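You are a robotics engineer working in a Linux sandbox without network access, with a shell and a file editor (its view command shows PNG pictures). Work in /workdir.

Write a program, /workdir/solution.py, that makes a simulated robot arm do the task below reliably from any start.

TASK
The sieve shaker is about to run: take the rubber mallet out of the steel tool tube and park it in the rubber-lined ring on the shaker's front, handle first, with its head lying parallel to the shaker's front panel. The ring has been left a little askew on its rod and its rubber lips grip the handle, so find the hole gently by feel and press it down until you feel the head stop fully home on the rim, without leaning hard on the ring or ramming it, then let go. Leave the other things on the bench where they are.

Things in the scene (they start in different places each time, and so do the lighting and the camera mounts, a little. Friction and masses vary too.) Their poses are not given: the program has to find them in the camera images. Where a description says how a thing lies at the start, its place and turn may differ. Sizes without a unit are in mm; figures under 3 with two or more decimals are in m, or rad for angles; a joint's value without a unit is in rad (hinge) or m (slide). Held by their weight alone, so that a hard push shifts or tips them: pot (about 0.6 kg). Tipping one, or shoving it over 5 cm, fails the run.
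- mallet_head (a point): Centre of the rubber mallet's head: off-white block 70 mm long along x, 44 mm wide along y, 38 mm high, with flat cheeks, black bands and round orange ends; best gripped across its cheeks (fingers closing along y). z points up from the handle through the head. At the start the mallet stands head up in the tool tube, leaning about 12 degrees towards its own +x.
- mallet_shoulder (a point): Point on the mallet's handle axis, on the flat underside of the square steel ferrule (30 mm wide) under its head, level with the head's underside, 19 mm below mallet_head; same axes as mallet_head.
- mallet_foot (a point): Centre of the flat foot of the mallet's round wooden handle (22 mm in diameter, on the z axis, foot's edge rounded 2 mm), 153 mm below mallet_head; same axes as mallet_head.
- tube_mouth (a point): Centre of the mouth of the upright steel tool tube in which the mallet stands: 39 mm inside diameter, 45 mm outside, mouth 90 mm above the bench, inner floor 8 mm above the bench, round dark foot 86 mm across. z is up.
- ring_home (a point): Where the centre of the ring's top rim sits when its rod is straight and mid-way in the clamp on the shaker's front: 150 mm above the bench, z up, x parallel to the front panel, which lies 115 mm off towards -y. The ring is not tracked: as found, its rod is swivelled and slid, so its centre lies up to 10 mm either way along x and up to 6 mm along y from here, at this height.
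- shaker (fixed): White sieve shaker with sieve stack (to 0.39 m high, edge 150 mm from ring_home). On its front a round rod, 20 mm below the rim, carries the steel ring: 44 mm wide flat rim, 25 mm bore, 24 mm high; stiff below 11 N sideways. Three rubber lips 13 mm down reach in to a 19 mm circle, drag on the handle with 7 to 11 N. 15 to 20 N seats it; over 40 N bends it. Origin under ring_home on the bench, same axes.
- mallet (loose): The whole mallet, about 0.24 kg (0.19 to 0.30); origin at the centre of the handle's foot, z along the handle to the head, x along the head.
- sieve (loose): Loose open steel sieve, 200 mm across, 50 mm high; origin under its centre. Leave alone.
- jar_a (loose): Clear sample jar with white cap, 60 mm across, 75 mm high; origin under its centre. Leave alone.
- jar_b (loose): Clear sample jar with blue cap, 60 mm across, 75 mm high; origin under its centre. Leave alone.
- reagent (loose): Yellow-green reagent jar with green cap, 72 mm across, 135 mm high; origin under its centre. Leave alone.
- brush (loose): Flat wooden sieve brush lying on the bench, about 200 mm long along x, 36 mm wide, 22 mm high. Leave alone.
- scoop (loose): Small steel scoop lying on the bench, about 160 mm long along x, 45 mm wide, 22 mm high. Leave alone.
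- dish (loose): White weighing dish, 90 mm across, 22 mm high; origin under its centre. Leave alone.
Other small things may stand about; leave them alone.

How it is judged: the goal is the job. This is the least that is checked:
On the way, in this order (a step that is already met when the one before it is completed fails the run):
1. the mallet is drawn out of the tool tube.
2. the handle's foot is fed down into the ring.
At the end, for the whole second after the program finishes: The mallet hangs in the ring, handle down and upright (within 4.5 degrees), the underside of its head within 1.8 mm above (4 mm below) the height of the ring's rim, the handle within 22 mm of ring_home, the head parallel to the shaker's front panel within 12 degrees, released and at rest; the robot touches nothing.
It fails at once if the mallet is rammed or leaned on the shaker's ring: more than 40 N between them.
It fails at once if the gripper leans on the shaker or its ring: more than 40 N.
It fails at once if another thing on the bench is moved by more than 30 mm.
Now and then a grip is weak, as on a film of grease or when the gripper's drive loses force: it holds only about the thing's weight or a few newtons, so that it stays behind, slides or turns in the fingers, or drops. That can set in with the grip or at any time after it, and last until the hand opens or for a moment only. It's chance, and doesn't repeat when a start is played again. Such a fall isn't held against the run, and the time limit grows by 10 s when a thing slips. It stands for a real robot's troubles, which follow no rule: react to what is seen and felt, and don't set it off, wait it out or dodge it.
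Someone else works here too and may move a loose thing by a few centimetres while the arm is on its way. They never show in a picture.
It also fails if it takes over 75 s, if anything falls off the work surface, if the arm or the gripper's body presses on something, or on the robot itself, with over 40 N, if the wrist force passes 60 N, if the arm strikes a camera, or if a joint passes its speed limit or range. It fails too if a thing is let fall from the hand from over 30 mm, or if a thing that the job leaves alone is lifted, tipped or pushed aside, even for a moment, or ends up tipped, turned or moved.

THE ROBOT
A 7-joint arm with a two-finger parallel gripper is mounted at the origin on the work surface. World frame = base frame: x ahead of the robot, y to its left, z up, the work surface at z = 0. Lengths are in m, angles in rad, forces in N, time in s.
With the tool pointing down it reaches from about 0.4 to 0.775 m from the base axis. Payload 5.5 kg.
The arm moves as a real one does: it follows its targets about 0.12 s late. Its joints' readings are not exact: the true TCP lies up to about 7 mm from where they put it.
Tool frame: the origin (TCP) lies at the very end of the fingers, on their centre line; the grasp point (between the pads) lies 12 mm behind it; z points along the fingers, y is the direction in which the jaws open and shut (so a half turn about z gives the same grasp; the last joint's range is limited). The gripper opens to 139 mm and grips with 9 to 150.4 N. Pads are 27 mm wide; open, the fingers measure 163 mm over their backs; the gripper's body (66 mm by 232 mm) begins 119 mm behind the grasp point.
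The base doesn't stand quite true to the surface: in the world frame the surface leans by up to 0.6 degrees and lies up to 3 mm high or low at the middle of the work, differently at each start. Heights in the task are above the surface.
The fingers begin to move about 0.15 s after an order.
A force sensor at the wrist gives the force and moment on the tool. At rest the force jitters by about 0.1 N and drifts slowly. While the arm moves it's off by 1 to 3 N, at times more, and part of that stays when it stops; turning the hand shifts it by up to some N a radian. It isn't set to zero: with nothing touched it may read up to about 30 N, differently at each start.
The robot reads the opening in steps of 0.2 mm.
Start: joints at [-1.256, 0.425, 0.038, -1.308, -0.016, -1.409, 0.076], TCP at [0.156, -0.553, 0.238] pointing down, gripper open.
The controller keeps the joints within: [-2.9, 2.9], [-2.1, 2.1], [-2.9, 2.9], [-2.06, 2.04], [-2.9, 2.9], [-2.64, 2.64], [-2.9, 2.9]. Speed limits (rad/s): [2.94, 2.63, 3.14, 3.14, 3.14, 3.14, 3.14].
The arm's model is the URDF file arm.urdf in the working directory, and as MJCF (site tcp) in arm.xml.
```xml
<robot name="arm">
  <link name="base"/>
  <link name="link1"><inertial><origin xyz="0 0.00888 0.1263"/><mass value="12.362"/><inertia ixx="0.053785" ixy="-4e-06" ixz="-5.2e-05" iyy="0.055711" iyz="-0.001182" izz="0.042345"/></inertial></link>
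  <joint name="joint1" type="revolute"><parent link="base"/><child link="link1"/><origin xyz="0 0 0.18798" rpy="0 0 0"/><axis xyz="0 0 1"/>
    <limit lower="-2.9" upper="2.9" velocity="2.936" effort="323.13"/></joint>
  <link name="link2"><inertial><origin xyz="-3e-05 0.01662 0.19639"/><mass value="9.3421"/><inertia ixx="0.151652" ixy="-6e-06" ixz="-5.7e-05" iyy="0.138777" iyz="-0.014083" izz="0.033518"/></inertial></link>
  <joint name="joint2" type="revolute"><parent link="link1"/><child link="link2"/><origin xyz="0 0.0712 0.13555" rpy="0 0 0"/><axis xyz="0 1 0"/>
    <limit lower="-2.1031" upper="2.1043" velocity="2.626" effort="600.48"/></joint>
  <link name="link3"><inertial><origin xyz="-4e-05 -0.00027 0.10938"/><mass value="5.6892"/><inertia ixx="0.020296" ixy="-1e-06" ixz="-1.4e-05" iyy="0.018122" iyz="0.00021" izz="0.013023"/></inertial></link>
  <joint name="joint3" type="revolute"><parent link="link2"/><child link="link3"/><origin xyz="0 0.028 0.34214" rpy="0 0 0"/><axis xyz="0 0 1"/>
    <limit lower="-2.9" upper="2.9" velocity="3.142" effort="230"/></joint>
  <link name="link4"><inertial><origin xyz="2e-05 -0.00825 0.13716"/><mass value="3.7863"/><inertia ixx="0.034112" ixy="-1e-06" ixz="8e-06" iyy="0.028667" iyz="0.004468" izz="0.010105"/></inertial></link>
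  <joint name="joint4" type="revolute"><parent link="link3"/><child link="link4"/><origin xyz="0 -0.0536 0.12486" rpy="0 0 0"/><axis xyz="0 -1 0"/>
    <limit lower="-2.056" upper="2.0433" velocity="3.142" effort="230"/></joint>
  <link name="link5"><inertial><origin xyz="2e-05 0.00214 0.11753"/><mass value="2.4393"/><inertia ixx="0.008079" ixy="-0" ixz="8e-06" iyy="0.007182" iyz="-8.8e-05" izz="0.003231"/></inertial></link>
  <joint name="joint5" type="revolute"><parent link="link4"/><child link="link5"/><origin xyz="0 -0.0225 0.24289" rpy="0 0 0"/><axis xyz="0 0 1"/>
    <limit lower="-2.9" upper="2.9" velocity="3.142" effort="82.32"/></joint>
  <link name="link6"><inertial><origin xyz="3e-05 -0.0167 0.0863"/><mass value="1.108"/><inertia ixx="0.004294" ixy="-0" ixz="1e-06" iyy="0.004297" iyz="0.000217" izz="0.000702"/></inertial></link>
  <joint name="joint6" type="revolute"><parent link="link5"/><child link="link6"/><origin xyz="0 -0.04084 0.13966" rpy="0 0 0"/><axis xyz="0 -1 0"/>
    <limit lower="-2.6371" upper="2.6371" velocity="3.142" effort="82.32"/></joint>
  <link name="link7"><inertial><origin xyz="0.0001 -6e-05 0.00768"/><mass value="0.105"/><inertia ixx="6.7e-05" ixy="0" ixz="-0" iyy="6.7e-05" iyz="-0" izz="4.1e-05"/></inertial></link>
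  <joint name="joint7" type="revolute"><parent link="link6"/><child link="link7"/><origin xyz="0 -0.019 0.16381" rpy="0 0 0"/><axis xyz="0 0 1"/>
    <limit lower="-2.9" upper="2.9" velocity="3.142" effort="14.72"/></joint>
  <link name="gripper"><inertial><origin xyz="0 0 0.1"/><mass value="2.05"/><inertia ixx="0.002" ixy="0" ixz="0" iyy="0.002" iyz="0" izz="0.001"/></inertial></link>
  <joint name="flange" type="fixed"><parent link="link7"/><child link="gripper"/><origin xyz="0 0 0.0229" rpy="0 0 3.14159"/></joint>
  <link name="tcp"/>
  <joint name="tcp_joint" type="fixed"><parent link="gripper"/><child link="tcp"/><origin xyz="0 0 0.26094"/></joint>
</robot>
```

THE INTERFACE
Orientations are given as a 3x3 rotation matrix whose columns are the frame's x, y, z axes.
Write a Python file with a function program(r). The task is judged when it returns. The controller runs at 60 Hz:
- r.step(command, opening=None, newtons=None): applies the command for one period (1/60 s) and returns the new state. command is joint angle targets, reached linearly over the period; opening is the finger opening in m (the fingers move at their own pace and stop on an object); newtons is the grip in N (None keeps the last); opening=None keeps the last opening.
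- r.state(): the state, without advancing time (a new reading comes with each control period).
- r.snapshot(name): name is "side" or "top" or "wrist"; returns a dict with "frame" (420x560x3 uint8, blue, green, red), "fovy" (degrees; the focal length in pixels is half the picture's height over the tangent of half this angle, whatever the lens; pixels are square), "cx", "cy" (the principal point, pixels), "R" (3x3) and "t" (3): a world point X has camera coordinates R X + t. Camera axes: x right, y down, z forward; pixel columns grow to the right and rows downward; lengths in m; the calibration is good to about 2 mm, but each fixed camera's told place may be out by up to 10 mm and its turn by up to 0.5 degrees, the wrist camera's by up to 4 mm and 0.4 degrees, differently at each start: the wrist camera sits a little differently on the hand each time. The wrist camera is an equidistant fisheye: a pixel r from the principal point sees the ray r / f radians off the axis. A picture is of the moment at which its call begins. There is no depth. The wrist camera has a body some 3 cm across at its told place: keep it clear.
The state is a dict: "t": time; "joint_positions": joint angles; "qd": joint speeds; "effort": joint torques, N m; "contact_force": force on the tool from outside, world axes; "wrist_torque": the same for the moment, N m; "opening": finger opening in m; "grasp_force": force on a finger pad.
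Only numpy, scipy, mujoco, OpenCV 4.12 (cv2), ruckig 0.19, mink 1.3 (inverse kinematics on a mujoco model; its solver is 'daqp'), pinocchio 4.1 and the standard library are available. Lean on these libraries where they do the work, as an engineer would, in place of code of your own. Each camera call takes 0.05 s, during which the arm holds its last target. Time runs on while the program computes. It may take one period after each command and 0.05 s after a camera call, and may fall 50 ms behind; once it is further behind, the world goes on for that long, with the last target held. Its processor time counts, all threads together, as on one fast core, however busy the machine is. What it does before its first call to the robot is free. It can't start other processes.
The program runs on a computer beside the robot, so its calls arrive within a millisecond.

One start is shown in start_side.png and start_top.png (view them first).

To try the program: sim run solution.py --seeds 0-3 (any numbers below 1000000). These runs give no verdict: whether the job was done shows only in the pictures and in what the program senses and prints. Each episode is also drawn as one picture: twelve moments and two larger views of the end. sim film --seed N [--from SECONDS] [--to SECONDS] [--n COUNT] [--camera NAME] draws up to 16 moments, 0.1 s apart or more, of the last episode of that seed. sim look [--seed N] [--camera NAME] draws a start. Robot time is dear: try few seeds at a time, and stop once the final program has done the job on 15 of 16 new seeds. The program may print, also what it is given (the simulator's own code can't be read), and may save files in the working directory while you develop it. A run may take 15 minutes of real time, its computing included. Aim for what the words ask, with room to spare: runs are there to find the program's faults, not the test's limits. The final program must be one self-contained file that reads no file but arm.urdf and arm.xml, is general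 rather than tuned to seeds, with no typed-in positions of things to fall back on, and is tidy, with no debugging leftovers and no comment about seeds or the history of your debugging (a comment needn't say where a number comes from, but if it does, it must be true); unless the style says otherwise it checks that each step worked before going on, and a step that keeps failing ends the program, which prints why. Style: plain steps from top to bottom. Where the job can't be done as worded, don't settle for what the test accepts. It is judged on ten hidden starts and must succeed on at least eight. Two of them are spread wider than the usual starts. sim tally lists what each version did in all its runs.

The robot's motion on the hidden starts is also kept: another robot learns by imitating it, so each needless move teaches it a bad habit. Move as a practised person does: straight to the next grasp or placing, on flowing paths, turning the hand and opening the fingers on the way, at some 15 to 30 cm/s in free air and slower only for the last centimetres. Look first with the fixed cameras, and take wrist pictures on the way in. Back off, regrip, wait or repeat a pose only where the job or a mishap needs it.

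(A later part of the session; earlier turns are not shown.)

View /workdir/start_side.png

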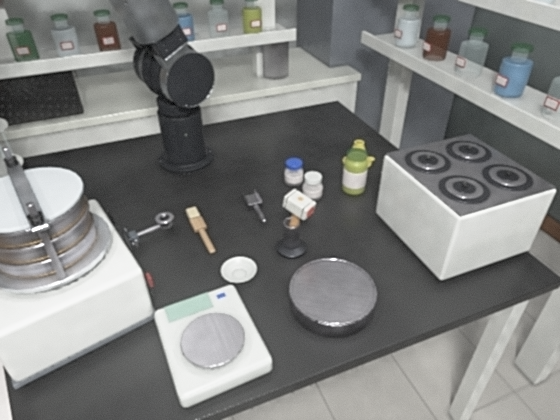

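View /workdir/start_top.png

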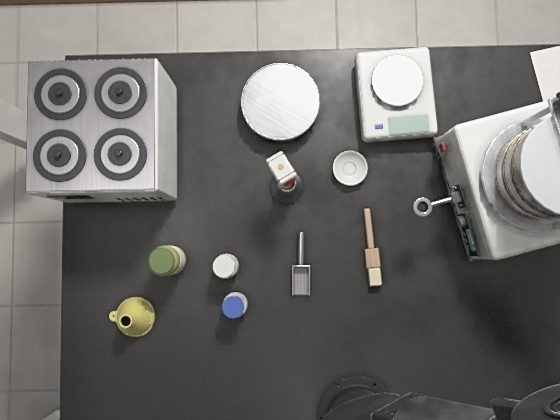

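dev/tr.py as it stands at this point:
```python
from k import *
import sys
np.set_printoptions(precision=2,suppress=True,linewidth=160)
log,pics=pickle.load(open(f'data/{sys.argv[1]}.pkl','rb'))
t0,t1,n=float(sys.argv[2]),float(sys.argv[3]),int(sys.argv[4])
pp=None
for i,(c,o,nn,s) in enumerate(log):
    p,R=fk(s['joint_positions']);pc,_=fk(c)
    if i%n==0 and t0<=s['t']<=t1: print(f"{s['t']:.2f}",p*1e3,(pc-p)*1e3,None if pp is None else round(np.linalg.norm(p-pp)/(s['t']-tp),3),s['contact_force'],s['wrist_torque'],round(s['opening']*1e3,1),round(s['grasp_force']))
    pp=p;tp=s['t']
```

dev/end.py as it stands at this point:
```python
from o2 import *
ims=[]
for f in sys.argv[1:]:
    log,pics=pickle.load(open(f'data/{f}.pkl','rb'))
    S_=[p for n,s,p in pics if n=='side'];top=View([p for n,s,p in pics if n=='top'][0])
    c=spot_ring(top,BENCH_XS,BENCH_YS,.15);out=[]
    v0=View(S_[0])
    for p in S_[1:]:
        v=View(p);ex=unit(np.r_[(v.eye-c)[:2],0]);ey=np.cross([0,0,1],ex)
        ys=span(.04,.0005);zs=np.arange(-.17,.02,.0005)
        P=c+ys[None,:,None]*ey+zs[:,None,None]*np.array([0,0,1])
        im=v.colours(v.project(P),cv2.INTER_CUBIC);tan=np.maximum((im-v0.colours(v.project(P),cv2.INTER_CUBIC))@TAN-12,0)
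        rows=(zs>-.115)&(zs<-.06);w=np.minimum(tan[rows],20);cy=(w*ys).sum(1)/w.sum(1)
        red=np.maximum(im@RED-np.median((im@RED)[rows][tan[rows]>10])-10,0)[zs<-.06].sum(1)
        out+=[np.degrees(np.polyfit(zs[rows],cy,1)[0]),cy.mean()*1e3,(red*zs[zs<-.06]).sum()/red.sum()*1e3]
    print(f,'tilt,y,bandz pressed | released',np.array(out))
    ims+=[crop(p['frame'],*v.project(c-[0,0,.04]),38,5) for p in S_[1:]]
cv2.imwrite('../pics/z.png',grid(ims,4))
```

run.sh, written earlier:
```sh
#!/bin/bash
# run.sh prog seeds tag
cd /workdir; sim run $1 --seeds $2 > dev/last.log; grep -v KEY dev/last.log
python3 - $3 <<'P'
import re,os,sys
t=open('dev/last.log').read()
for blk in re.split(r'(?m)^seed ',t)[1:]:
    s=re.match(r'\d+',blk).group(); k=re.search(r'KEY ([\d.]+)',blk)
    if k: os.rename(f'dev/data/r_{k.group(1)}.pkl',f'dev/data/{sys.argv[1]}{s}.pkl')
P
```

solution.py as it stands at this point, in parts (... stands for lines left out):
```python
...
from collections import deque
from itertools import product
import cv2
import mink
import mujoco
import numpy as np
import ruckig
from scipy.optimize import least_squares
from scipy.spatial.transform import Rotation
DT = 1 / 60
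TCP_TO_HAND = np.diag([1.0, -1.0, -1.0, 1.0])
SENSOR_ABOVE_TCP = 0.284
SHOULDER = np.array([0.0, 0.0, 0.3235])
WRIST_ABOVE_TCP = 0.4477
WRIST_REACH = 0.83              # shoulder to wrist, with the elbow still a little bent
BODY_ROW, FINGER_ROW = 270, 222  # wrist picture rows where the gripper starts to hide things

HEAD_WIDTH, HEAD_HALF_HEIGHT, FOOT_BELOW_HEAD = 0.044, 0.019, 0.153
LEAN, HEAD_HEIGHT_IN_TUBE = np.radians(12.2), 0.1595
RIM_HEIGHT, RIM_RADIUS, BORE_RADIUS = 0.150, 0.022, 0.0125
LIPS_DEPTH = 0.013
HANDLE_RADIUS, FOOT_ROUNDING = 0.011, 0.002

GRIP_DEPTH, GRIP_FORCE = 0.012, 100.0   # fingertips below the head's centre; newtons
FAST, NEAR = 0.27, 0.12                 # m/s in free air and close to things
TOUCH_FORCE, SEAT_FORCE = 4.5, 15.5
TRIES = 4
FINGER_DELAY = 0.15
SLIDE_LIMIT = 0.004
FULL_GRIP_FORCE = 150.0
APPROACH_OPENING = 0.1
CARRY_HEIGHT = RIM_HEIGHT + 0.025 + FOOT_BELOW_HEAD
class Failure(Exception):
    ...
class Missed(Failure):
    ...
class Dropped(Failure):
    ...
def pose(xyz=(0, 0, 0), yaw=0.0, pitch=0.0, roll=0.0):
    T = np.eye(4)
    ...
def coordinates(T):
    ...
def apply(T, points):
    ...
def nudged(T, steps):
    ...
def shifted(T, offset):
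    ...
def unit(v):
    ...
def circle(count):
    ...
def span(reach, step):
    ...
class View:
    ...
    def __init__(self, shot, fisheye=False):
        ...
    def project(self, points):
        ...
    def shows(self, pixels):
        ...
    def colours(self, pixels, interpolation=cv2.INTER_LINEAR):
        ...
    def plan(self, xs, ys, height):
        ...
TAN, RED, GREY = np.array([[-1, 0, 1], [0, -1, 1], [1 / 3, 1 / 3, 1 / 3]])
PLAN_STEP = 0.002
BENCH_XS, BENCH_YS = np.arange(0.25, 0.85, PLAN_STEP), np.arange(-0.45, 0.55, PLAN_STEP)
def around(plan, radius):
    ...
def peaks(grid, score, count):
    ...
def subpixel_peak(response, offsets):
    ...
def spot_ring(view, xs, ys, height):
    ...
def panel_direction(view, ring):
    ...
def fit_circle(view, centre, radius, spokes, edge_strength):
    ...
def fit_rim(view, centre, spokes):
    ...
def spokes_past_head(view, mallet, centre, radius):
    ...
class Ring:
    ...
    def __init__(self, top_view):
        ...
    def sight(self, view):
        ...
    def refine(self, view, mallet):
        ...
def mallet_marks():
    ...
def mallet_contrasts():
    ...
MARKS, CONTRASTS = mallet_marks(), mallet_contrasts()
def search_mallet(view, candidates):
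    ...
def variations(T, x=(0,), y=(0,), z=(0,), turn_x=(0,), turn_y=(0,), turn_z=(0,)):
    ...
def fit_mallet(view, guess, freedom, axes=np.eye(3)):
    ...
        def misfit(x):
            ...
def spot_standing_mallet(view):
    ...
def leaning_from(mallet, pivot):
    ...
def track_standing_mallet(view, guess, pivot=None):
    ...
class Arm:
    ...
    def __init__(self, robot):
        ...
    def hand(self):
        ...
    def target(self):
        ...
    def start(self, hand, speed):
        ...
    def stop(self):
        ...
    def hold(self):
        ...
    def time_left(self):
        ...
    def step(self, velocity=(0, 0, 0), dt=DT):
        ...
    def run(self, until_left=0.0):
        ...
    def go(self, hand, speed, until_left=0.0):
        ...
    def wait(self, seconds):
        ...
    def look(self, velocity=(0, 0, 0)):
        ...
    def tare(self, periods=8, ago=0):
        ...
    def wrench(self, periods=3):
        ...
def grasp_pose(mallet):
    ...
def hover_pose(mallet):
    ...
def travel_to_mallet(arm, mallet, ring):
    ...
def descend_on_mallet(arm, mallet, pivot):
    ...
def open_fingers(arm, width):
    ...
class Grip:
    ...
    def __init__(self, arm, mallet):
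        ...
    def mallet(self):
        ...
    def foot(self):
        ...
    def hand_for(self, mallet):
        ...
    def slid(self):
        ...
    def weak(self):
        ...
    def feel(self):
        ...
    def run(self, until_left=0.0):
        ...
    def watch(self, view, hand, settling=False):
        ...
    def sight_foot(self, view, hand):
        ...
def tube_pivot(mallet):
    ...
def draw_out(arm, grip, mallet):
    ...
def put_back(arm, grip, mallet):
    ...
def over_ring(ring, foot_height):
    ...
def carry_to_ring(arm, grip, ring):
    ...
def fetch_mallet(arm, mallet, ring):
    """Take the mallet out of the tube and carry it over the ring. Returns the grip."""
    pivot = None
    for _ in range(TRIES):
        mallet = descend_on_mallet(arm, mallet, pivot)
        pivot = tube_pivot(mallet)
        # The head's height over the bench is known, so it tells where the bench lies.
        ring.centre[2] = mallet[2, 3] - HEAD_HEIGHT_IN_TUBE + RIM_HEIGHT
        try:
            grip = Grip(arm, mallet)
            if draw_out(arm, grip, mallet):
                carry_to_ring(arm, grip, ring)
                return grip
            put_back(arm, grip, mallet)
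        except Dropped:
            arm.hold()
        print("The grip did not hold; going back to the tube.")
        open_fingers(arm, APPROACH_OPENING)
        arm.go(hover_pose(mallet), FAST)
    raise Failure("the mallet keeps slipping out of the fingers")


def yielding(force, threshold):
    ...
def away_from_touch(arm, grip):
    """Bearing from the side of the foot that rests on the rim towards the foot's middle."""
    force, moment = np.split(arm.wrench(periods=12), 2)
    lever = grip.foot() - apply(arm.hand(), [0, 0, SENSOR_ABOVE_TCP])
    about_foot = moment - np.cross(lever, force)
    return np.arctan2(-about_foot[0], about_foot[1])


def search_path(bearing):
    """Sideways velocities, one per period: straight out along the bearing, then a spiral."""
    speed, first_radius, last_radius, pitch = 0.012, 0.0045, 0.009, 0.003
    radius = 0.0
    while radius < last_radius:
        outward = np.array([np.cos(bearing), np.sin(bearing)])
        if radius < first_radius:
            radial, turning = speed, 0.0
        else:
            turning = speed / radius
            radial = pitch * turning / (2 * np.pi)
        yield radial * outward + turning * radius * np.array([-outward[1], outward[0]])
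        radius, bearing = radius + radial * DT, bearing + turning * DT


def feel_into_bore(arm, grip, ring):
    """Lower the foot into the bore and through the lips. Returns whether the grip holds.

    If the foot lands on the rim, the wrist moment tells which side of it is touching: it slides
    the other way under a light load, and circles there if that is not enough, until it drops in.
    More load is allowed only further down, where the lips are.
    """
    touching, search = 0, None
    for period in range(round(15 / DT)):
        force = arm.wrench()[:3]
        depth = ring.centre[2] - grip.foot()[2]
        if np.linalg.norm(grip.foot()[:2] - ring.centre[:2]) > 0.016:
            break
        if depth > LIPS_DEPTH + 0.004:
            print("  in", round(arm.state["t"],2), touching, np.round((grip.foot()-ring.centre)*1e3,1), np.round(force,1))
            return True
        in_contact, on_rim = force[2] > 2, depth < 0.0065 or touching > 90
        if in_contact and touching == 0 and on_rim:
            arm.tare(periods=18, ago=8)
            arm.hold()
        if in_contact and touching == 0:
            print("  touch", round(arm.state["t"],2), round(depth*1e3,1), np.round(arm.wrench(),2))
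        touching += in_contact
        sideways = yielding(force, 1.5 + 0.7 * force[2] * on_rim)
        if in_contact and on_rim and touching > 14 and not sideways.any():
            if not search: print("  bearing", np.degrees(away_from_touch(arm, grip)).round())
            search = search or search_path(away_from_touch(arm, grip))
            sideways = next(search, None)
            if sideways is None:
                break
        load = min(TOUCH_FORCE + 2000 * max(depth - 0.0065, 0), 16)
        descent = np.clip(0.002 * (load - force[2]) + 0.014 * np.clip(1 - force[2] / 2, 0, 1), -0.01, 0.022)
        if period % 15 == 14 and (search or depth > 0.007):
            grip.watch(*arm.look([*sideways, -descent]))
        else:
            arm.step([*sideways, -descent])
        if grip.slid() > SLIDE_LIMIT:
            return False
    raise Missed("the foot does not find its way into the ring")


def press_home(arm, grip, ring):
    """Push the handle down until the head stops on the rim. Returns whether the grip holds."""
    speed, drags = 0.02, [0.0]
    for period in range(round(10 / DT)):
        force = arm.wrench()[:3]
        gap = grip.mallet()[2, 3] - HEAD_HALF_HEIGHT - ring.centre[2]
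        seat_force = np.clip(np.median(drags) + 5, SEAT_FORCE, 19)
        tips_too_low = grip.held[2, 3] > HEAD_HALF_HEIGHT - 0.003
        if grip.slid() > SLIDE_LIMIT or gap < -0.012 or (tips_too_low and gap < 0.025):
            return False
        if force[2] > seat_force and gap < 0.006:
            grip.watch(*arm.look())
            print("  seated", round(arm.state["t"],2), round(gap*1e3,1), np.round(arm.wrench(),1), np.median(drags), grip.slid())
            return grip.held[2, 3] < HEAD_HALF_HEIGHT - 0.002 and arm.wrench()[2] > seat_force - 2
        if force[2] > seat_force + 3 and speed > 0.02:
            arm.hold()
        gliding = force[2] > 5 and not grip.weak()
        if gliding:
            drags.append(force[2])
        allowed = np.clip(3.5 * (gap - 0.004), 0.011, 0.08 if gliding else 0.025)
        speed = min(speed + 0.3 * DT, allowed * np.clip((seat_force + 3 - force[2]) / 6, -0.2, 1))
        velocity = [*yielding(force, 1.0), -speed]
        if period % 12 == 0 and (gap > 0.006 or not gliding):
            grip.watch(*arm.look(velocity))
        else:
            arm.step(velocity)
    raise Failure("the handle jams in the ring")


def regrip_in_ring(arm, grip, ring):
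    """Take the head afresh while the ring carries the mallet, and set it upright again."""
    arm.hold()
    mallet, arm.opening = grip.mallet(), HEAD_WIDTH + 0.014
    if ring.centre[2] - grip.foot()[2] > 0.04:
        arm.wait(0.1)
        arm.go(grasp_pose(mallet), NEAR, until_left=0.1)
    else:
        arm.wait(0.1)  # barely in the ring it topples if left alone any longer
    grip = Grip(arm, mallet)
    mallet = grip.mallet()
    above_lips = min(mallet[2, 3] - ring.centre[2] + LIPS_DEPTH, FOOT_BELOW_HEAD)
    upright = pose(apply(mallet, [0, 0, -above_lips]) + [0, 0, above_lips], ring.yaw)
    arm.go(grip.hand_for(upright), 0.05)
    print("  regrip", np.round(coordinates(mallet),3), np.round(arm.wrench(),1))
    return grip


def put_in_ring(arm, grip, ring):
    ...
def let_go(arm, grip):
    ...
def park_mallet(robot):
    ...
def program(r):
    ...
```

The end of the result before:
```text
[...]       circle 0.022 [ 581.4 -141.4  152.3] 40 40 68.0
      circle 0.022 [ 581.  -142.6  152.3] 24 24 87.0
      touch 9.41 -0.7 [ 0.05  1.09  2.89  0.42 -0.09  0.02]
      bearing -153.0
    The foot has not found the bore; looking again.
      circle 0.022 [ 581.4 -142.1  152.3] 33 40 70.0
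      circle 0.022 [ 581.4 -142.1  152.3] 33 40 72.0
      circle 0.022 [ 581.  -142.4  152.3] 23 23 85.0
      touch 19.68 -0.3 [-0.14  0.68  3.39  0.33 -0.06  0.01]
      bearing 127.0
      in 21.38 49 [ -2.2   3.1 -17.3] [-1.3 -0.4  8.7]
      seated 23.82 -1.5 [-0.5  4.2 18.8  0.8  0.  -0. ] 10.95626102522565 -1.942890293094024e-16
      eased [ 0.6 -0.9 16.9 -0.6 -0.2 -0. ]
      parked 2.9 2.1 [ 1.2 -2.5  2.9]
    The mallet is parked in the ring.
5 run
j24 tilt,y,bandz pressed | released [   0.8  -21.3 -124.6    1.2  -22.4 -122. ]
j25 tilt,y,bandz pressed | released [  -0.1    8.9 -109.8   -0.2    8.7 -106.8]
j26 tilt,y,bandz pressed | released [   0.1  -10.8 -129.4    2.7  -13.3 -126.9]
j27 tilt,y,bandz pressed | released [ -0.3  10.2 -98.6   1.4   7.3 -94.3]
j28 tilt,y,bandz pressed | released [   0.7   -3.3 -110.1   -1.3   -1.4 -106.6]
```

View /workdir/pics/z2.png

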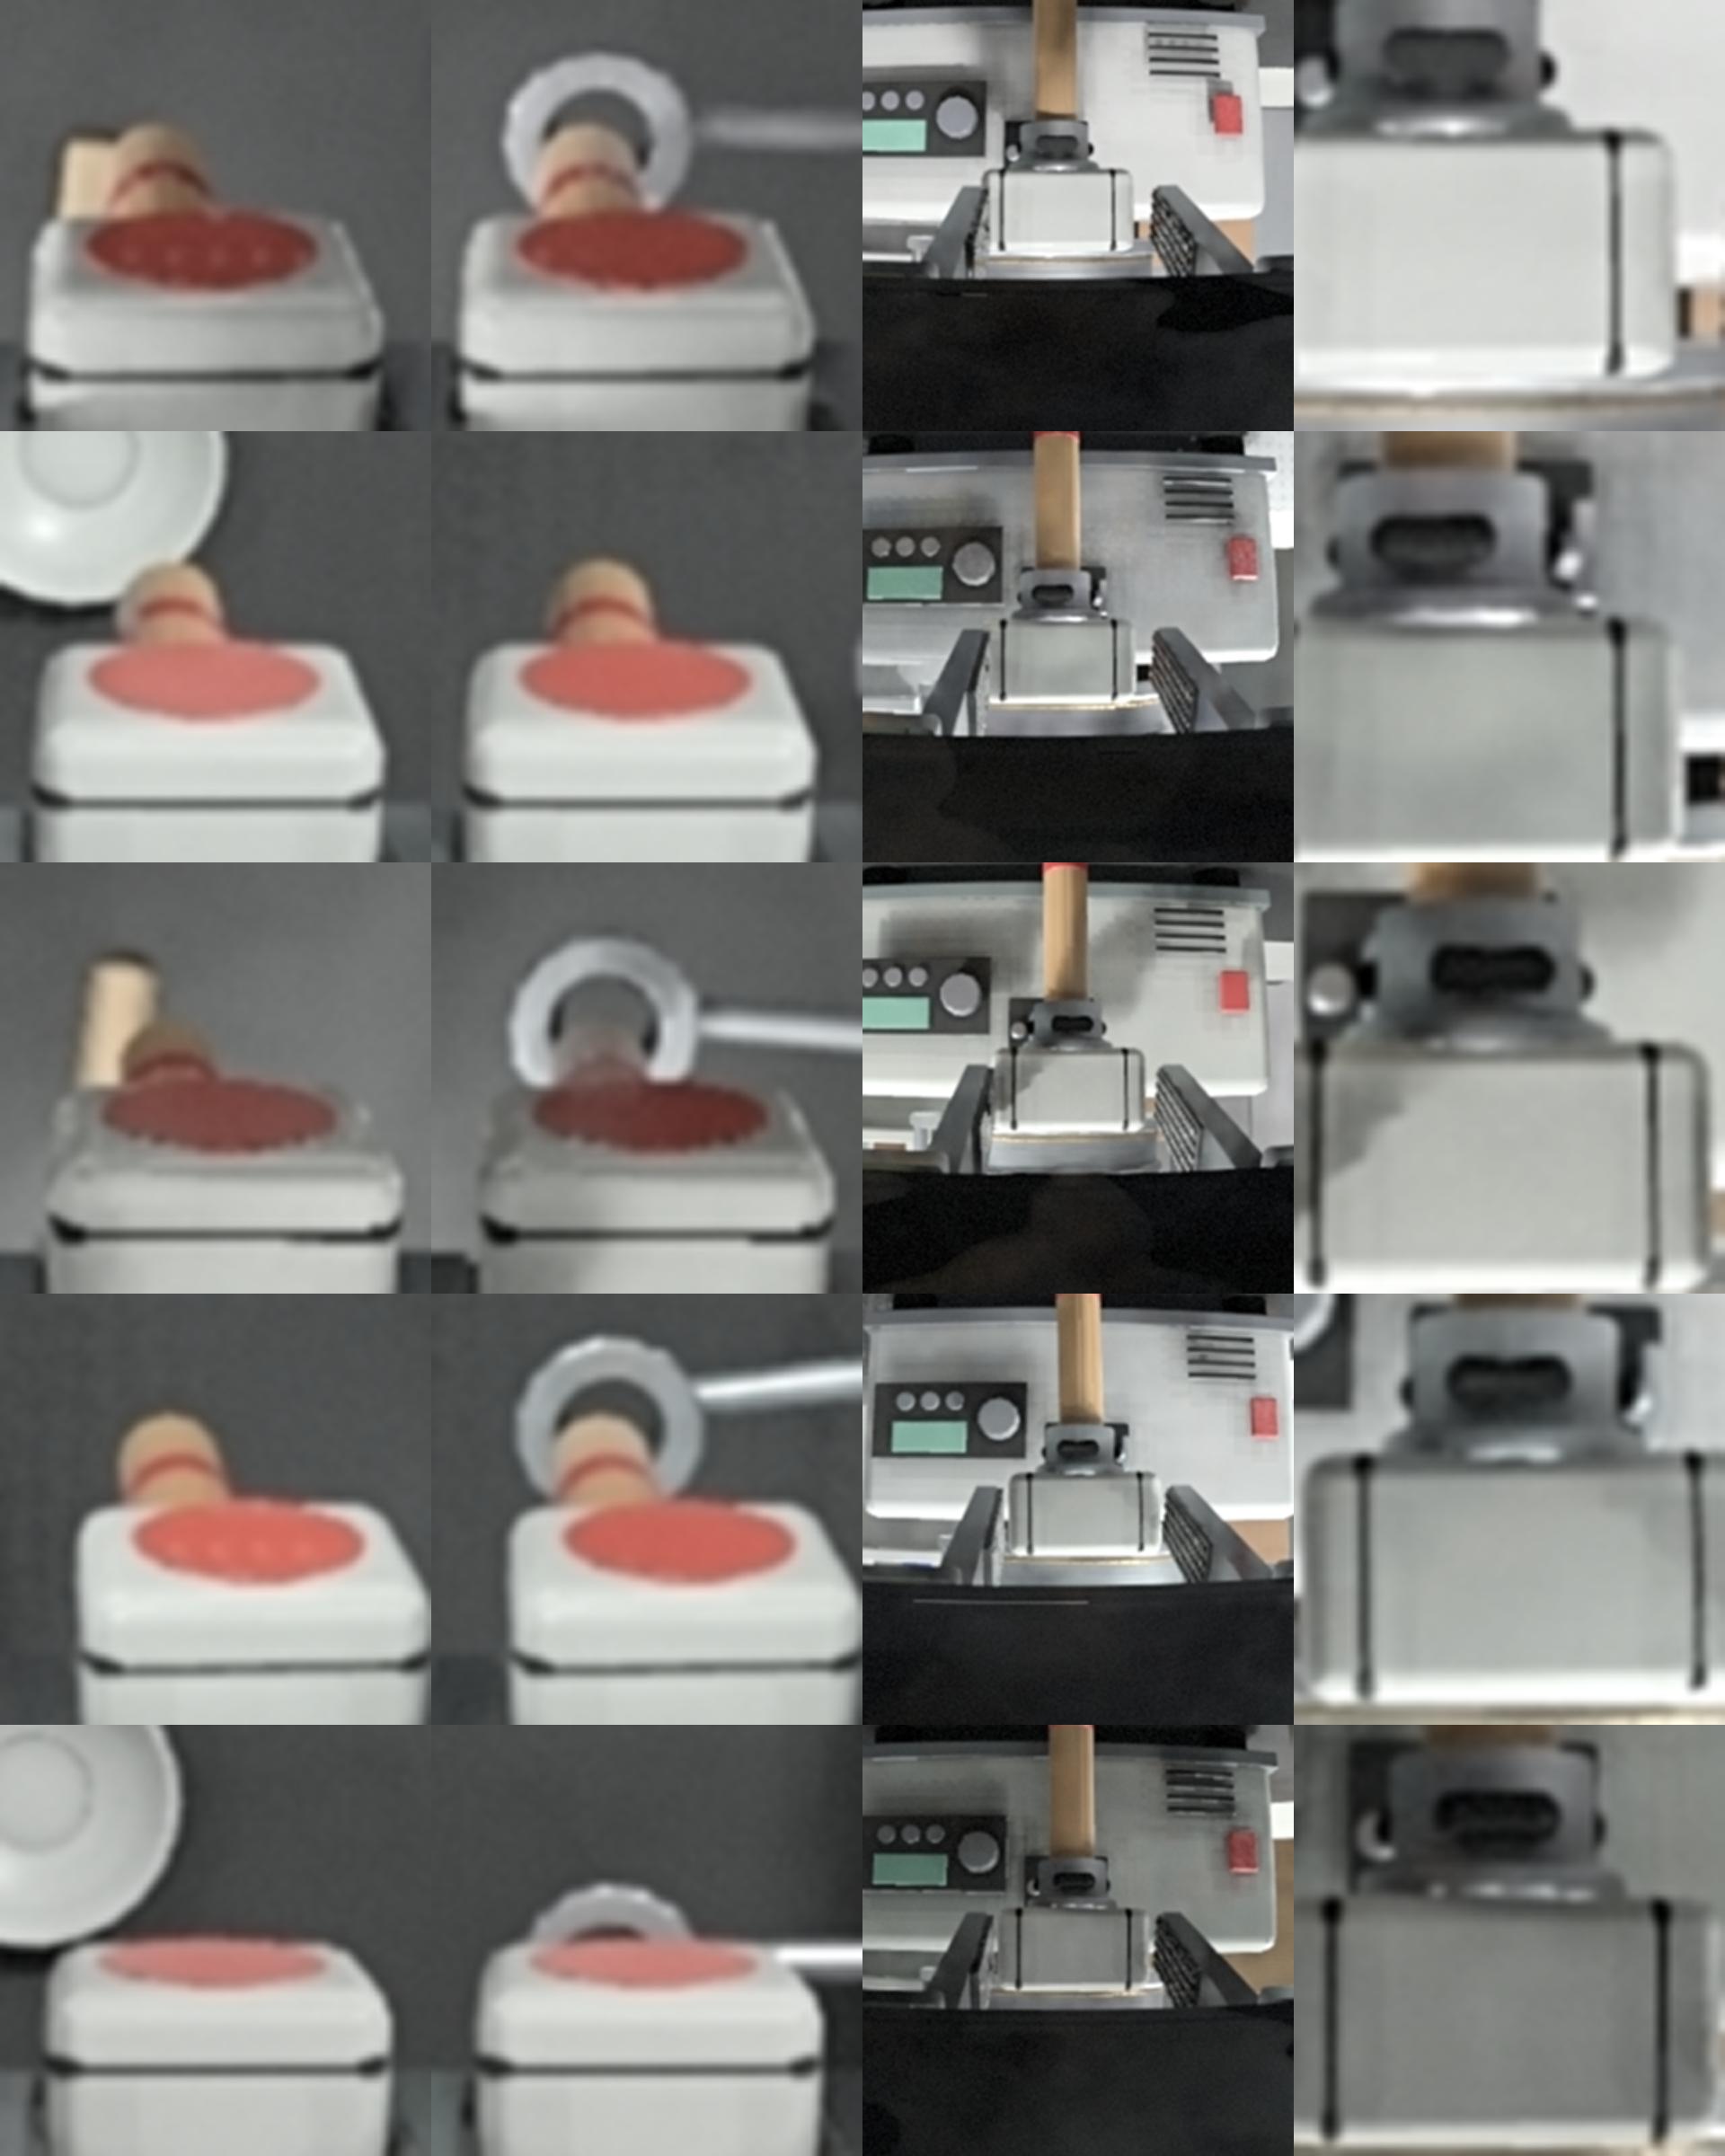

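```bash
cd /workdir/dev; python3 tr.py j24 12.1 13.4 3; python3 tr.py j28 9.3 17.5 8
```

```text
12.12 [ 522.72 -197.65  153.71] [-0.09 -0.11 -1.4 ] 0.011 [ 0.12 -3.98  8.44] [-0.05  0.15  0.11] 43.2 100
12.18 [ 522.72 -197.66  153.16] [-0.09 -0.1  -1.4 ] 0.011 [ 0.16 -4.1   8.72] [-0.05  0.15  0.11] 43.2 100
12.22 [ 522.72 -197.65  152.62] [-0.09 -0.11 -1.41] 0.011 [ 0.   -3.69  8.88] [-0.04  0.16  0.11] 43.2 100
12.28 [ 522.72 -197.65  152.07] [-0.09 -0.11 -1.4 ] 0.011 [ 0.1  -3.87  8.71] [-0.05  0.16  0.11] 43.2 100
12.32 [ 522.73 -197.64  151.52] [-0.1  -0.11 -1.41] 0.011 [ 0.15 -3.35  9.79] [0.04 0.16 0.1 ] 43.2 100
12.38 [ 522.75 -197.59  151.04] [-0.12 -0.17 -1.48] 0.009 [ 0.25 -0.84 12.53] [0.63 0.19 0.01] 43.2 100
12.43 [ 522.79 -197.54  150.64] [-0.16 -0.12 -1.55] 0.008 [ 0.37  0.81 15.65] [ 1.05  0.29 -0.05] 43.2 100
12.53 [ 522.85 -197.41  149.97] [-0.22 -0.19 -0.98] 0.006 [ 0.41  1.95 19.53] [ 1.25  0.49 -0.09] 43.2 100
12.57 [ 522.85 -197.39  149.86] [-0.22  0.04 -0.33] 0.001 [ 0.42  2.26 20.36] [ 1.28  0.53 -0.1 ] 43.2 100
12.62 [ 522.85 -197.39  149.86] [-0.21  0.31  0.26] 0.001 [-0.01  2.08 20.61] [ 1.27  0.51 -0.09] 43.2 100
12.68 [ 522.86 -197.39  149.86] [-0.22  0.58  0.85] 0.001 [ 0.35  1.56 20.52] [ 1.18  0.5  -0.08] 43.2 100
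12.72 [ 522.86 -197.38  149.86] [-0.23  0.82  1.44] 0.0 [ 0.45  1.72 20.56] [ 1.15  0.49 -0.06] 43.2 100
12.78 [ 522.79 -197.34  149.91] [-0.14  1.    1.99] 0.003 [ 0.64 -0.83 19.29] [0.47 0.33 0.05] 43.2 100
12.82 [ 522.75 -197.32  150.11] [-0.09  1.08  2.34] 0.005 [ 0.96 -4.17 17.15] [-0.41  0.25  0.16] 43.2 100
12.93 [ 522.68 -197.41  150.83] [-0.02  1.17  1.94] 0.008 [ 0.83 -5.78 13.11] [-0.83  0.08  0.23] 43.2 100
12.97 [ 522.67 -197.44  151.08] [-0.01  1.2   1.7 ] 0.004 [ 0.66 -6.32 11.57] [-0.91  0.03  0.24] 43.2 100
13.03 [ 522.65 -197.46  151.17] [0.01 1.22 1.61] 0.001 [ 1.13 -6.55 11.02] [-0.96 -0.02  0.24] 43.2 100
13.07 [ 522.62 -197.34  151.13] [0.04 1.09 1.65] 0.008 [ 1.76 -3.88  3.  ] [-0.03 -0.39  0.11] 44.4 0
13.12 [ 522.55 -197.23  151.12] [0.11 0.99 1.65] 0.002 [ 0.87 -3.79  2.81] [-0.01 -0.28  0.11] 53.1 0
13.18 [ 522.35 -197.1   151.14] [0.31 0.86 1.63] 0.005 [ 0.37 -3.56  2.51] [-0.   -0.24  0.11] 63.7 0
13.22 [ 522.18 -196.92  151.16] [0.48 0.68 1.7 ] 0.005 [ 0.77 -3.98  2.46] [ 0.01 -0.25  0.11] 67.9 0
13.28 [ 522.08 -196.71  151.25] [0.58 0.46 2.19] 0.005 [ 0.63 -3.86  2.18] [ 0.01 -0.25  0.1 ] 69.2 0
13.32 [ 521.96 -196.5   151.53] [0.68 0.22 3.49] 0.009 [ 0.54 -3.91  1.44] [ 0.01 -0.24  0.1 ] 69.7 0
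13.38 [ 521.92 -196.34  152.35] [0.71 0.01 5.75] 0.021 [ 0.75 -3.45  0.97] [ 0.02 -0.25  0.11] 69.9 0
9.31 [ 581.99 -143.91  294.42] [-0.08 -0.3  -2.43] 0.022 [-4.22  3.74  4.76] [-0.15 -0.09 -0.03] 43.2 100
9.44 [ 582.12 -143.99  291.71] [-0.21 -0.22  0.52] 0.018 [-4.39  4.84 10.27] [ 0.5  -0.23 -0.  ] 43.2 100
9.57 [ 582.32 -143.98  291.69] [-0.41 -0.23  0.85] 0.005 [-4.24  4.67 10.27] [ 0.28  0.   -0.01] 43.2 100
9.71 [ 582.13 -144.01  292.25] [-0.93 -0.56  0.38] 0.002 [-4.22  5.36  8.89] [ 0.36 -0.14 -0.  ] 43.2 100
9.89 [ 581.04 -144.56  291.77] [-1.81 -1.    0.83] 0.015 [-1.61  7.91 10.81] [ 1.51 -1.26  0.06] 43.2 100
10.03 [ 579.32 -145.41  292.25] [-1.52 -0.87  0.63] 0.016 [-1.53  5.86  9.4 ] [ 0.65 -1.3   0.03] 43.2 100
10.21 [ 576.95 -146.61  292.83] [-0.34 -0.94 -0.14] 0.012 [-2.4   5.08  7.66] [ 0.26 -0.88  0.01] 43.2 100
10.34 [ 576.39 -147.63  292.92] [ 1.18 -1.2  -0.61] 0.009 [-3.17  5.17  8.11] [ 0.58 -0.64  0.01] 43.2 100
10.53 [ 577.79 -149.24  292.67] [ 1.52 -0.94 -0.79] 0.017 [-5.53  7.45  9.51] [ 1.13  0.5  -0.01] 43.2 100
10.66 [ 579.3  -149.97  291.99] [ 1.54 -0.68  0.22] 0.01 [-7.34  8.   12.57] [ 1.72  1.13 -0.02] 43.2 100
10.84 [ 581.24 -150.72  292.41] [ 1.8  -0.04  0.78] 0.017 [-7.73  4.65 10.22] [ 0.25  1.26 -0.04] 43.2 100
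10.97 [ 583.4  -151.24  293.09] [1.18 0.92 0.05] 0.014 [-5.53  3.95  7.76] [-0.05  0.56 -0.04] 43.2 100
11.16 [ 585.01 -151.16  292.78] [ 1.48  1.94 -0.13] 0.012 [-6.51  3.07  8.37] [-0.43  0.83 -0.04] 43.2 100
11.29 [ 586.55 -150.02  292.65] [ 1.01  1.99 -0.2 ] 0.016 [-5.84  2.04  8.59] [-0.76  0.7  -0.06] 43.2 100
11.47 [ 588.09 -147.84  292.45] [ 0.52  1.74 -0.21] 0.014 [-5.66  1.91  9.27] [-1.04  0.51 -0.06] 43.2 100
11.61 [ 588.8  -146.19  292.37] [ 0.13  1.66 -0.12] 0.013 [-5.42  1.58  9.13] [-1.13  0.35 -0.05] 43.2 100
11.79 [ 589.38 -143.9   292.36] [-0.49  1.57 -0.22] 0.012 [-4.6   1.52  8.98] [-1.12  0.17 -0.06] 43.2 100
11.93 [ 588.97 -142.25  291.7 ] [-0.57  1.45  0.44] 0.015 [-3.77  1.07 10.24] [-1.51 -0.45 -0.06] 43.2 100
12.11 [ 588.05 -140.24  291.94] [-0.74  1.35  0.57] 0.014 [-2.82  1.36  9.5 ] [-1.19 -0.6  -0.05] 43.2 100
12.24 [ 587.03 -138.71  292.36] [-0.87  0.94  0.03] 0.013 [-3.36  2.4   8.28] [-0.79 -0.62 -0.04] 43.2 100
12.43 [ 585.46 -137.25  292.24] [-1.15  0.67 -0.21] 0.011 [-2.74  2.08  7.95] [-0.7  -0.78 -0.04] 43.2 100
12.56 [ 584.18 -136.51  292.01] [-1.39  0.39 -0.23] 0.012 [-1.88  2.41  8.6 ] [-0.6  -1.02 -0.04] 43.2 100
12.74 [ 582.13 -135.96  291.84] [-1.53  0.08 -0.31] 0.012 [-1.43  3.3   9.07] [-0.31 -1.25 -0.03] 43.2 100
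12.88 [ 580.55 -135.69  291.64] [-1.53 -0.44 -0.17] 0.012 [-1.54  3.35  8.86] [-0.3  -1.34 -0.03] 43.2 100
13.06 [ 578.51 -135.5   291.54] [-1.56 -1.37 -0.13] 0.011 [-0.62  3.71  9.56] [-0.05 -1.41 -0.03] 43.2 100
13.19 [ 576.92 -136.13  291.46] [-1.3  -1.63  0.05] 0.014 [-1.38  5.32  9.87] [ 0.43 -1.4  -0.03] 43.2 100
13.38 [ 574.93 -137.85  291.57] [-0.88 -1.46  0.13] 0.013 [-1.58  6.01  9.98] [ 0.77 -1.17 -0.02] 43.2 100
13.51 [ 573.82 -139.23  291.67] [-0.6  -1.45  0.2 ] 0.013 [-1.58  6.24  9.99] [ 0.93 -1.12 -0.02] 43.2 100
13.69 [ 572.86 -141.14  291.92] [-0.43 -1.59  0.22] 0.012 [-2.54  6.3  10.12] [ 1.   -0.92 -0.02] 43.2 100
13.82 [ 572.43 -142.74  292.03] [-0.21 -1.58  0.38] 0.011 [-2.15  7.59 10.75] [ 1.39 -0.74 -0.01] 43.2 100
14.01 [ 572.06 -144.98  292.52] [ 0.25 -1.53  0.43] 0.015 [-3.48  6.59  9.64] [ 1.11 -0.43 -0.  ] 43.2 100
14.14 [ 572.03 -146.83  293.48] [ 0.64 -1.04 -0.8 ] 0.014 [-4.23  4.4   5.89] [ 0.07 -0.02 -0.02] 43.2 100
14.32 [ 572.15 -147.9   292.44] [ 0.93 -0.88 -0.87] 0.006 [-2.88  7.37 10.33] [ 1.25 -0.48  0.01] 43.2 100
14.46 [ 572.9  -148.34  292.03] [ 1.07 -1.77  0.11] 0.014 [-4.71  8.16 12.33] [ 1.82  0.05 -0.  ] 43.2 100
14.64 [ 574.41 -150.36  292.54] [ 1.07 -1.35  0.54] 0.014 [-6.55  6.78 10.48] [ 1.19  0.73 -0.02] 43.2 100
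14.78 [ 575.67 -151.87  292.95] [ 1.14 -0.74  0.23] 0.015 [-5.81  5.24  8.48] [ 0.46  0.6  -0.03] 43.2 100
14.96 [ 577.47 -153.14  292.89] [ 1.33 -0.39 -0.03] 0.011 [-6.41  5.1   8.95] [ 0.4   0.76 -0.03] 43.2 100
15.09 [ 578.93 -153.7   292.77] [ 1.44 -0.17 -0.06] 0.012 [-6.44  4.73  9.53] [ 0.21  0.95 -0.04] 43.2 100
15.28 [ 581.05 -154.2   292.69] [1.51 0.21 0.1 ] 0.012 [-6.9   4.41  9.33] [ 0.09  1.06 -0.05] 43.2 100
15.41 [ 582.72 -154.54  292.8 ] [1.43 0.8  0.01] 0.012 [-6.58  4.48  9.07] [ 0.04  0.93 -0.04] 43.2 100
15.59 [ 584.77 -154.47  292.75] [1.47 1.4  0.02] 0.012 [-6.91  3.49  9.38] [-0.37  0.95 -0.05] 43.2 100
15.72 [ 586.47 -153.63  292.81] [ 1.16  1.35 -0.06] 0.014 [-6.27  2.45  8.42] [-0.6   0.77 -0.05] 43.2 100
15.91 [ 588.41 -152.08  292.69] [ 0.94  1.17 -0.2 ] 0.013 [-5.75  2.01  8.46] [-0.82  0.7  -0.06] 43.2 100
16.04 [ 589.61 -150.93  292.52] [ 0.78  1.24 -0.24] 0.011 [-6.04  1.53  8.99] [-0.96  0.7  -0.06] 43.2 100
16.23 [ 590.92 -149.18  292.29] [ 0.62  1.37 -0.09] 0.012 [-6.07  1.38  9.77] [-1.17  0.66 -0.07] 43.2 100
16.36 [ 591.74 -147.7   292.3 ] [ 0.35  1.39 -0.03] 0.013 [-5.72  1.11  9.27] [-1.17  0.53 -0.06] 43.2 100
16.54 [ 592.46 -145.5   292.31] [ 0.07  1.35 -0.06] 0.012 [-5.4   1.18  8.76] [-1.2   0.29 -0.06] 43.2 100
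16.68 [ 592.87 -143.85  292.31] [-0.32  1.3  -0.13] 0.013 [-4.7   1.42  8.8 ] [-1.17  0.19 -0.05] 43.2 100
16.86 [ 592.59 -141.85  291.68] [-0.25  1.08  0.24] 0.013 [-3.29  0.19 10.48] [-1.57 -0.39 -0.05] 43.2 100
16.99 [ 592.42 -140.94  291.75] [-0.04  0.05  3.22] 0.006 [-4.07  0.6  10.52] [-1.45 -0.31 -0.06] 43.2 100
17.12 [ 591.63 -140.41  295.96] [ 0.89 -0.94 10.53] 0.064 [-4.45  3.83  3.43] [-0.12 -0.03 -0.02] 43.2 100
17.26 [ 592.44 -140.53  309.27] [ 0.25 -1.37 10.67] 0.117 [-3.75  4.56  4.32] [-0.17 -0.1  -0.03] 43.2 100
17.39 [ 593.39 -140.96  322.62] [-1.   -0.68  3.69] 0.074 [-3.75  3.38  6.06] [-0.18 -0.09 -0.02] 43.2 100
```

```bash
cd /workdir; python3 - <<'E'
s=open('solution.py').read()
a=s.index("def search_path");b=s.index("def feel_into_bore")
s=s[:a]+'''def search_path(bearing):
    """Sideways velocities, one per period: out along the bearing, round, and so on further out."""
    speed, spacing = 0.012, 0.0027
    for radius in spacing * np.arange(1, 4):
        for _ in range(round(spacing / speed / DT)):
            yield speed * np.array([np.cos(bearing), np.sin(bearing)])
        for angle in bearing + np.arange(0, 2 * np.pi, speed * DT / radius):
            yield speed * np.array([-np.sin(angle), np.cos(angle)])


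'''+s[b:]
s=s.replace('''        # The head's height over the bench is known, so it tells where the bench lies.
        ring.centre[2] = mallet[2, 3] - HEAD_HEIGHT_IN_TUBE + RIM_HEIGHT
        try:
            grip = Grip(arm, mallet)
''','''        try:
            grip = Grip(arm, mallet)
            # The head's height over the bench is known, so it tells where the bench lies.
            ring.centre[2] = grip.mallet()[2, 3] - HEAD_HEIGHT_IN_TUBE + RIM_HEIGHT
            print("  grip", np.round(coordinates(grip.held)*1e3,1))
''')
s=s.replace('''        force = arm.wrench()[:3]
        arm.step([*yielding(force, 1.0), 0.0007 * (force[2] - 4)])
''','''        arm.step([0, 0, 0.0008 * (arm.wrench()[2] - 4)])
''')
s=s.replace("        velocity = [*yielding(force, 1.0), -speed]\n","        velocity = [*yielding(force, 1.0) * (gap > 0.005), -speed]\n")
s=s.replace("    speed, drags = 0.02, [0.0]\n","    speed, drags, leaning = 0.02, [0.0], False\n")
s=s.replace("        gliding = force[2] > 5 and","""        if gap < 0.02 and not leaning:
            # The rod bends under the load: lean with it, so that the head lands flat on the rim.
            arm.start(pose(arm.goal[:3], *arm.goal[3:5], arm.goal[5] - ROD_BEND), 0.02)
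            leaning = True
        gliding = force[2] > 5 and""")
s=s.replace("LIPS_DEPTH = 0.013\n","LIPS_DEPTH = 0.013\nROD_BEND = np.radians(1.3)\n")
open('solution.py','w').write(s)
E
echo '{}' > dev/inject.json; F='grep -v -e drawn -e track -e mallet.\[ -e top.\[ -e circle'; dev/run.sh dev/w.py 26-31 k | $F; cd dev;  python3 end.py k2{6..9} k3{0,1}
```

```text
seed 26: ran (16.43 s, 0.1 s of it while the program computed)
  peaks (forces smoothed over 0.04 s; joint_speed as a share of its limit): {'wrist_N': 19.41, 'joint_speed': 0.32}
  printed:
      grip [ -1.    0.7  13.5  -4.7 -52.5  -0. ]
      foot [1.2 0.1 0. ]
      foot [-0.2  0.1  0. ]
      touch 10.27 12.8 [ 0.37 -0.07  3.19  0.21  0.07 -0.  ]
      in 10.47 12 [  0.3  -0.1 -17. ] [0.3 0.1 5.1]
      seated 13.1 -2.3 [-1.5  5.8 18.2  1.4  0.8 -0.1] 8.789606347201518 7.145115456824724e-06
      eased [-1.5  1.4 15.1  0.3  0.7 -0.1]
      parked 3.4 0.6 [-0.   0.9  3.4]
    The mallet is parked in the ring.
seed 27: ran (18.76 s, 0.11 s of it while the program computed)
  peaks (forces smoothed over 0.04 s; joint_speed as a share of its limit): {'wrist_N': 18.6, 'joint_speed': 0.25}
  printed:
      grip [  -0.3   -3.4   13.1    7.9 -104.5    0. ]
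      WEAK 4.96
    The grip did not hold; going back to the tube.
      grip [  -0.7   -3.    12.6   -5.4 -104.4    0. ]
      foot [ 3.9 -1.7  0. ]
      foot [0.2 0.2 0. ]
      touch 12.61 14.7 [-0.16  0.27  2.3   0.14  0.17 -0.01]
      in 12.72 7 [ -0.1  -0.1 -17.1] [-0.6  0.8  6.3]
      seated 15.43 -5.2 [-1.2  6.3 17.6  1.6  1.  -0.2] 9.015235690667392 5.60076435724699e-05
      eased [-1.4  2.7 14.8  0.6  0.9 -0.1]
      parked 1.0 2.6 [-1.2 -0.3  1. ]
    The mallet is parked in the ring.
seed 28: ran (17.17 s, 0.12 s of it while the program computed)
  peaks (forces smoothed over 0.04 s; joint_speed as a share of its limit): {'wrist_N': 18.74, 'joint_speed': 0.34}
  printed:
      grip [-0.8  1.4 12.8 -6.6 52.7 -0. ]
      touch 9.55 1.5 [ 0.12  0.81  3.16  0.47 -0.1   0.02]
      bearing 101.0
      in 11.12 48 [ -1.8   2.7 -17.2] [-1.7 -0.2  9.4]
      seated 13.85 -3.8 [-0.6  5.6 18.2  1.2  0.1 -0. ] 9.579685392757321 9.71445146547012e-17
      eased [-0.3  1.6 15.3  0.1  0.1 -0. ]
      parked 3.1 2.0 [ 1.2 -0.2  3.1]
    The mallet is parked in the ring.
seed 29: ran (15.02 s, 0.1 s of it while the program computed)
  peaks (forces smoothed over 0.04 s; joint_speed as a share of its limit): {'wrist_N': 19.38, 'joint_speed': 0.22}
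  printed:
      grip [  -1.3   -0.5   11.3   11.5 -104.6    0. ]
      foot [ 2.6 -1.7  0. ]
      foot [-0.2  0.5  0. ]
      touch 8.93 9.9 [ 0.41  0.54  2.07  0.14  0.01 -0.01]
      in 9.4 20 [  0.3  -0.1 -17.5] [0.2 0.3 6.7]
      seated 11.7 -0.8 [-0.2  5.1 18.6  1.3  0.8 -0.2] 11.246419328857632 3.3826412717680165e-05
      eased [-0.1  1.5 15.4  0.2  0.7 -0. ]
      parked 2.6 1.4 [-0.6 -1.1  2.6]
    The mallet is parked in the ring.
seed 30: ran (15.72 s, 0.13 s of it while the program computed)
  peaks (forces smoothed over 0.04 s; joint_speed as a share of its limit): {'wrist_N': 18.81, 'joint_speed': 0.31}
  printed:
      grip [  -1.3   -0.2   13.4    1.3 -104.8    0. ]
      foot [ 3.9 -0.2  0. ]
      foot [1.2 0.5 0. ]
      foot [ 0.1 -0.2  0. ]
      touch 9.68 13.2 [ 0.06  0.01  2.96  0.11  0.1  -0.01]
      in 9.9 13 [  0.2  -0.1 -17.2] [-0.   0.7 10. ]
      MOVED 10.25 False 99.9914824962616
      seated 12.4 -3.0 [-2.   4.9 18.1  1.1  1.  -0.2] 9.299963163912334 5.99965520833301e-05
      eased [-1.5  1.5 15.8  0.2  0.9 -0.1]
      parked 3.0 1.4 [-0.5  0.8  3. ]
    The mallet is parked in the ring.
seed 31: ran (14.98 s, 0.13 s of it while the program computed)
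  peaks (forces smoothed over 0.04 s; joint_speed as a share of its limit): {'wrist_N': 19.43, 'joint_speed': 0.29}
  printed:
      grip [  -0.3   -4.    12.7    3.2 -104.4    0. ]
      foot [4.2 3.1 0. ]
      foot [-0. -0.  0.]
      foot [-0.1 -0.8  0. ]
      touch 8.88 13.4 [-0.22  0.23  2.18  0.07  0.11 -0.01]
      in 9.08 12 [  0.2  -0.1 -17.1] [-0.6  0.5  9.6]
      seated 11.65 -3.5 [-0.6  6.  18.3  1.3  0.9 -0.2] 11.012350487069973 4.711516005889704e-05
      eased [-1.3  1.8 14.6  0.3  0.9 -0.1]
      parked 1.7 1.5 [-0.9 -0.8  1.7]
    The mallet is parked in the ring.
6 run
k26 tilt,y,bandz pressed | released [   0.7  -12.4 -130.2    1.8  -13.1 -127.4]
k27 tilt,y,bandz pressed | released [  0.8   7.8 -98.2   1.3   6.9 -95.5]
k28 tilt,y,bandz pressed | released [   1.    -5.5 -110.7    1.    -5.7 -107.4]
k29 tilt,y,bandz pressed | released [   1.4    4.7 -101.3    0.9    5.7  -97.5]
k30 tilt,y,bandz pressed | released [   1.    -4.1 -113.     1.6   -5.7 -109.6]
k31 tilt,y,bandz pressed | released [  1.4 -10.2 -85.8   0.3  -9.8 -83. ]
```

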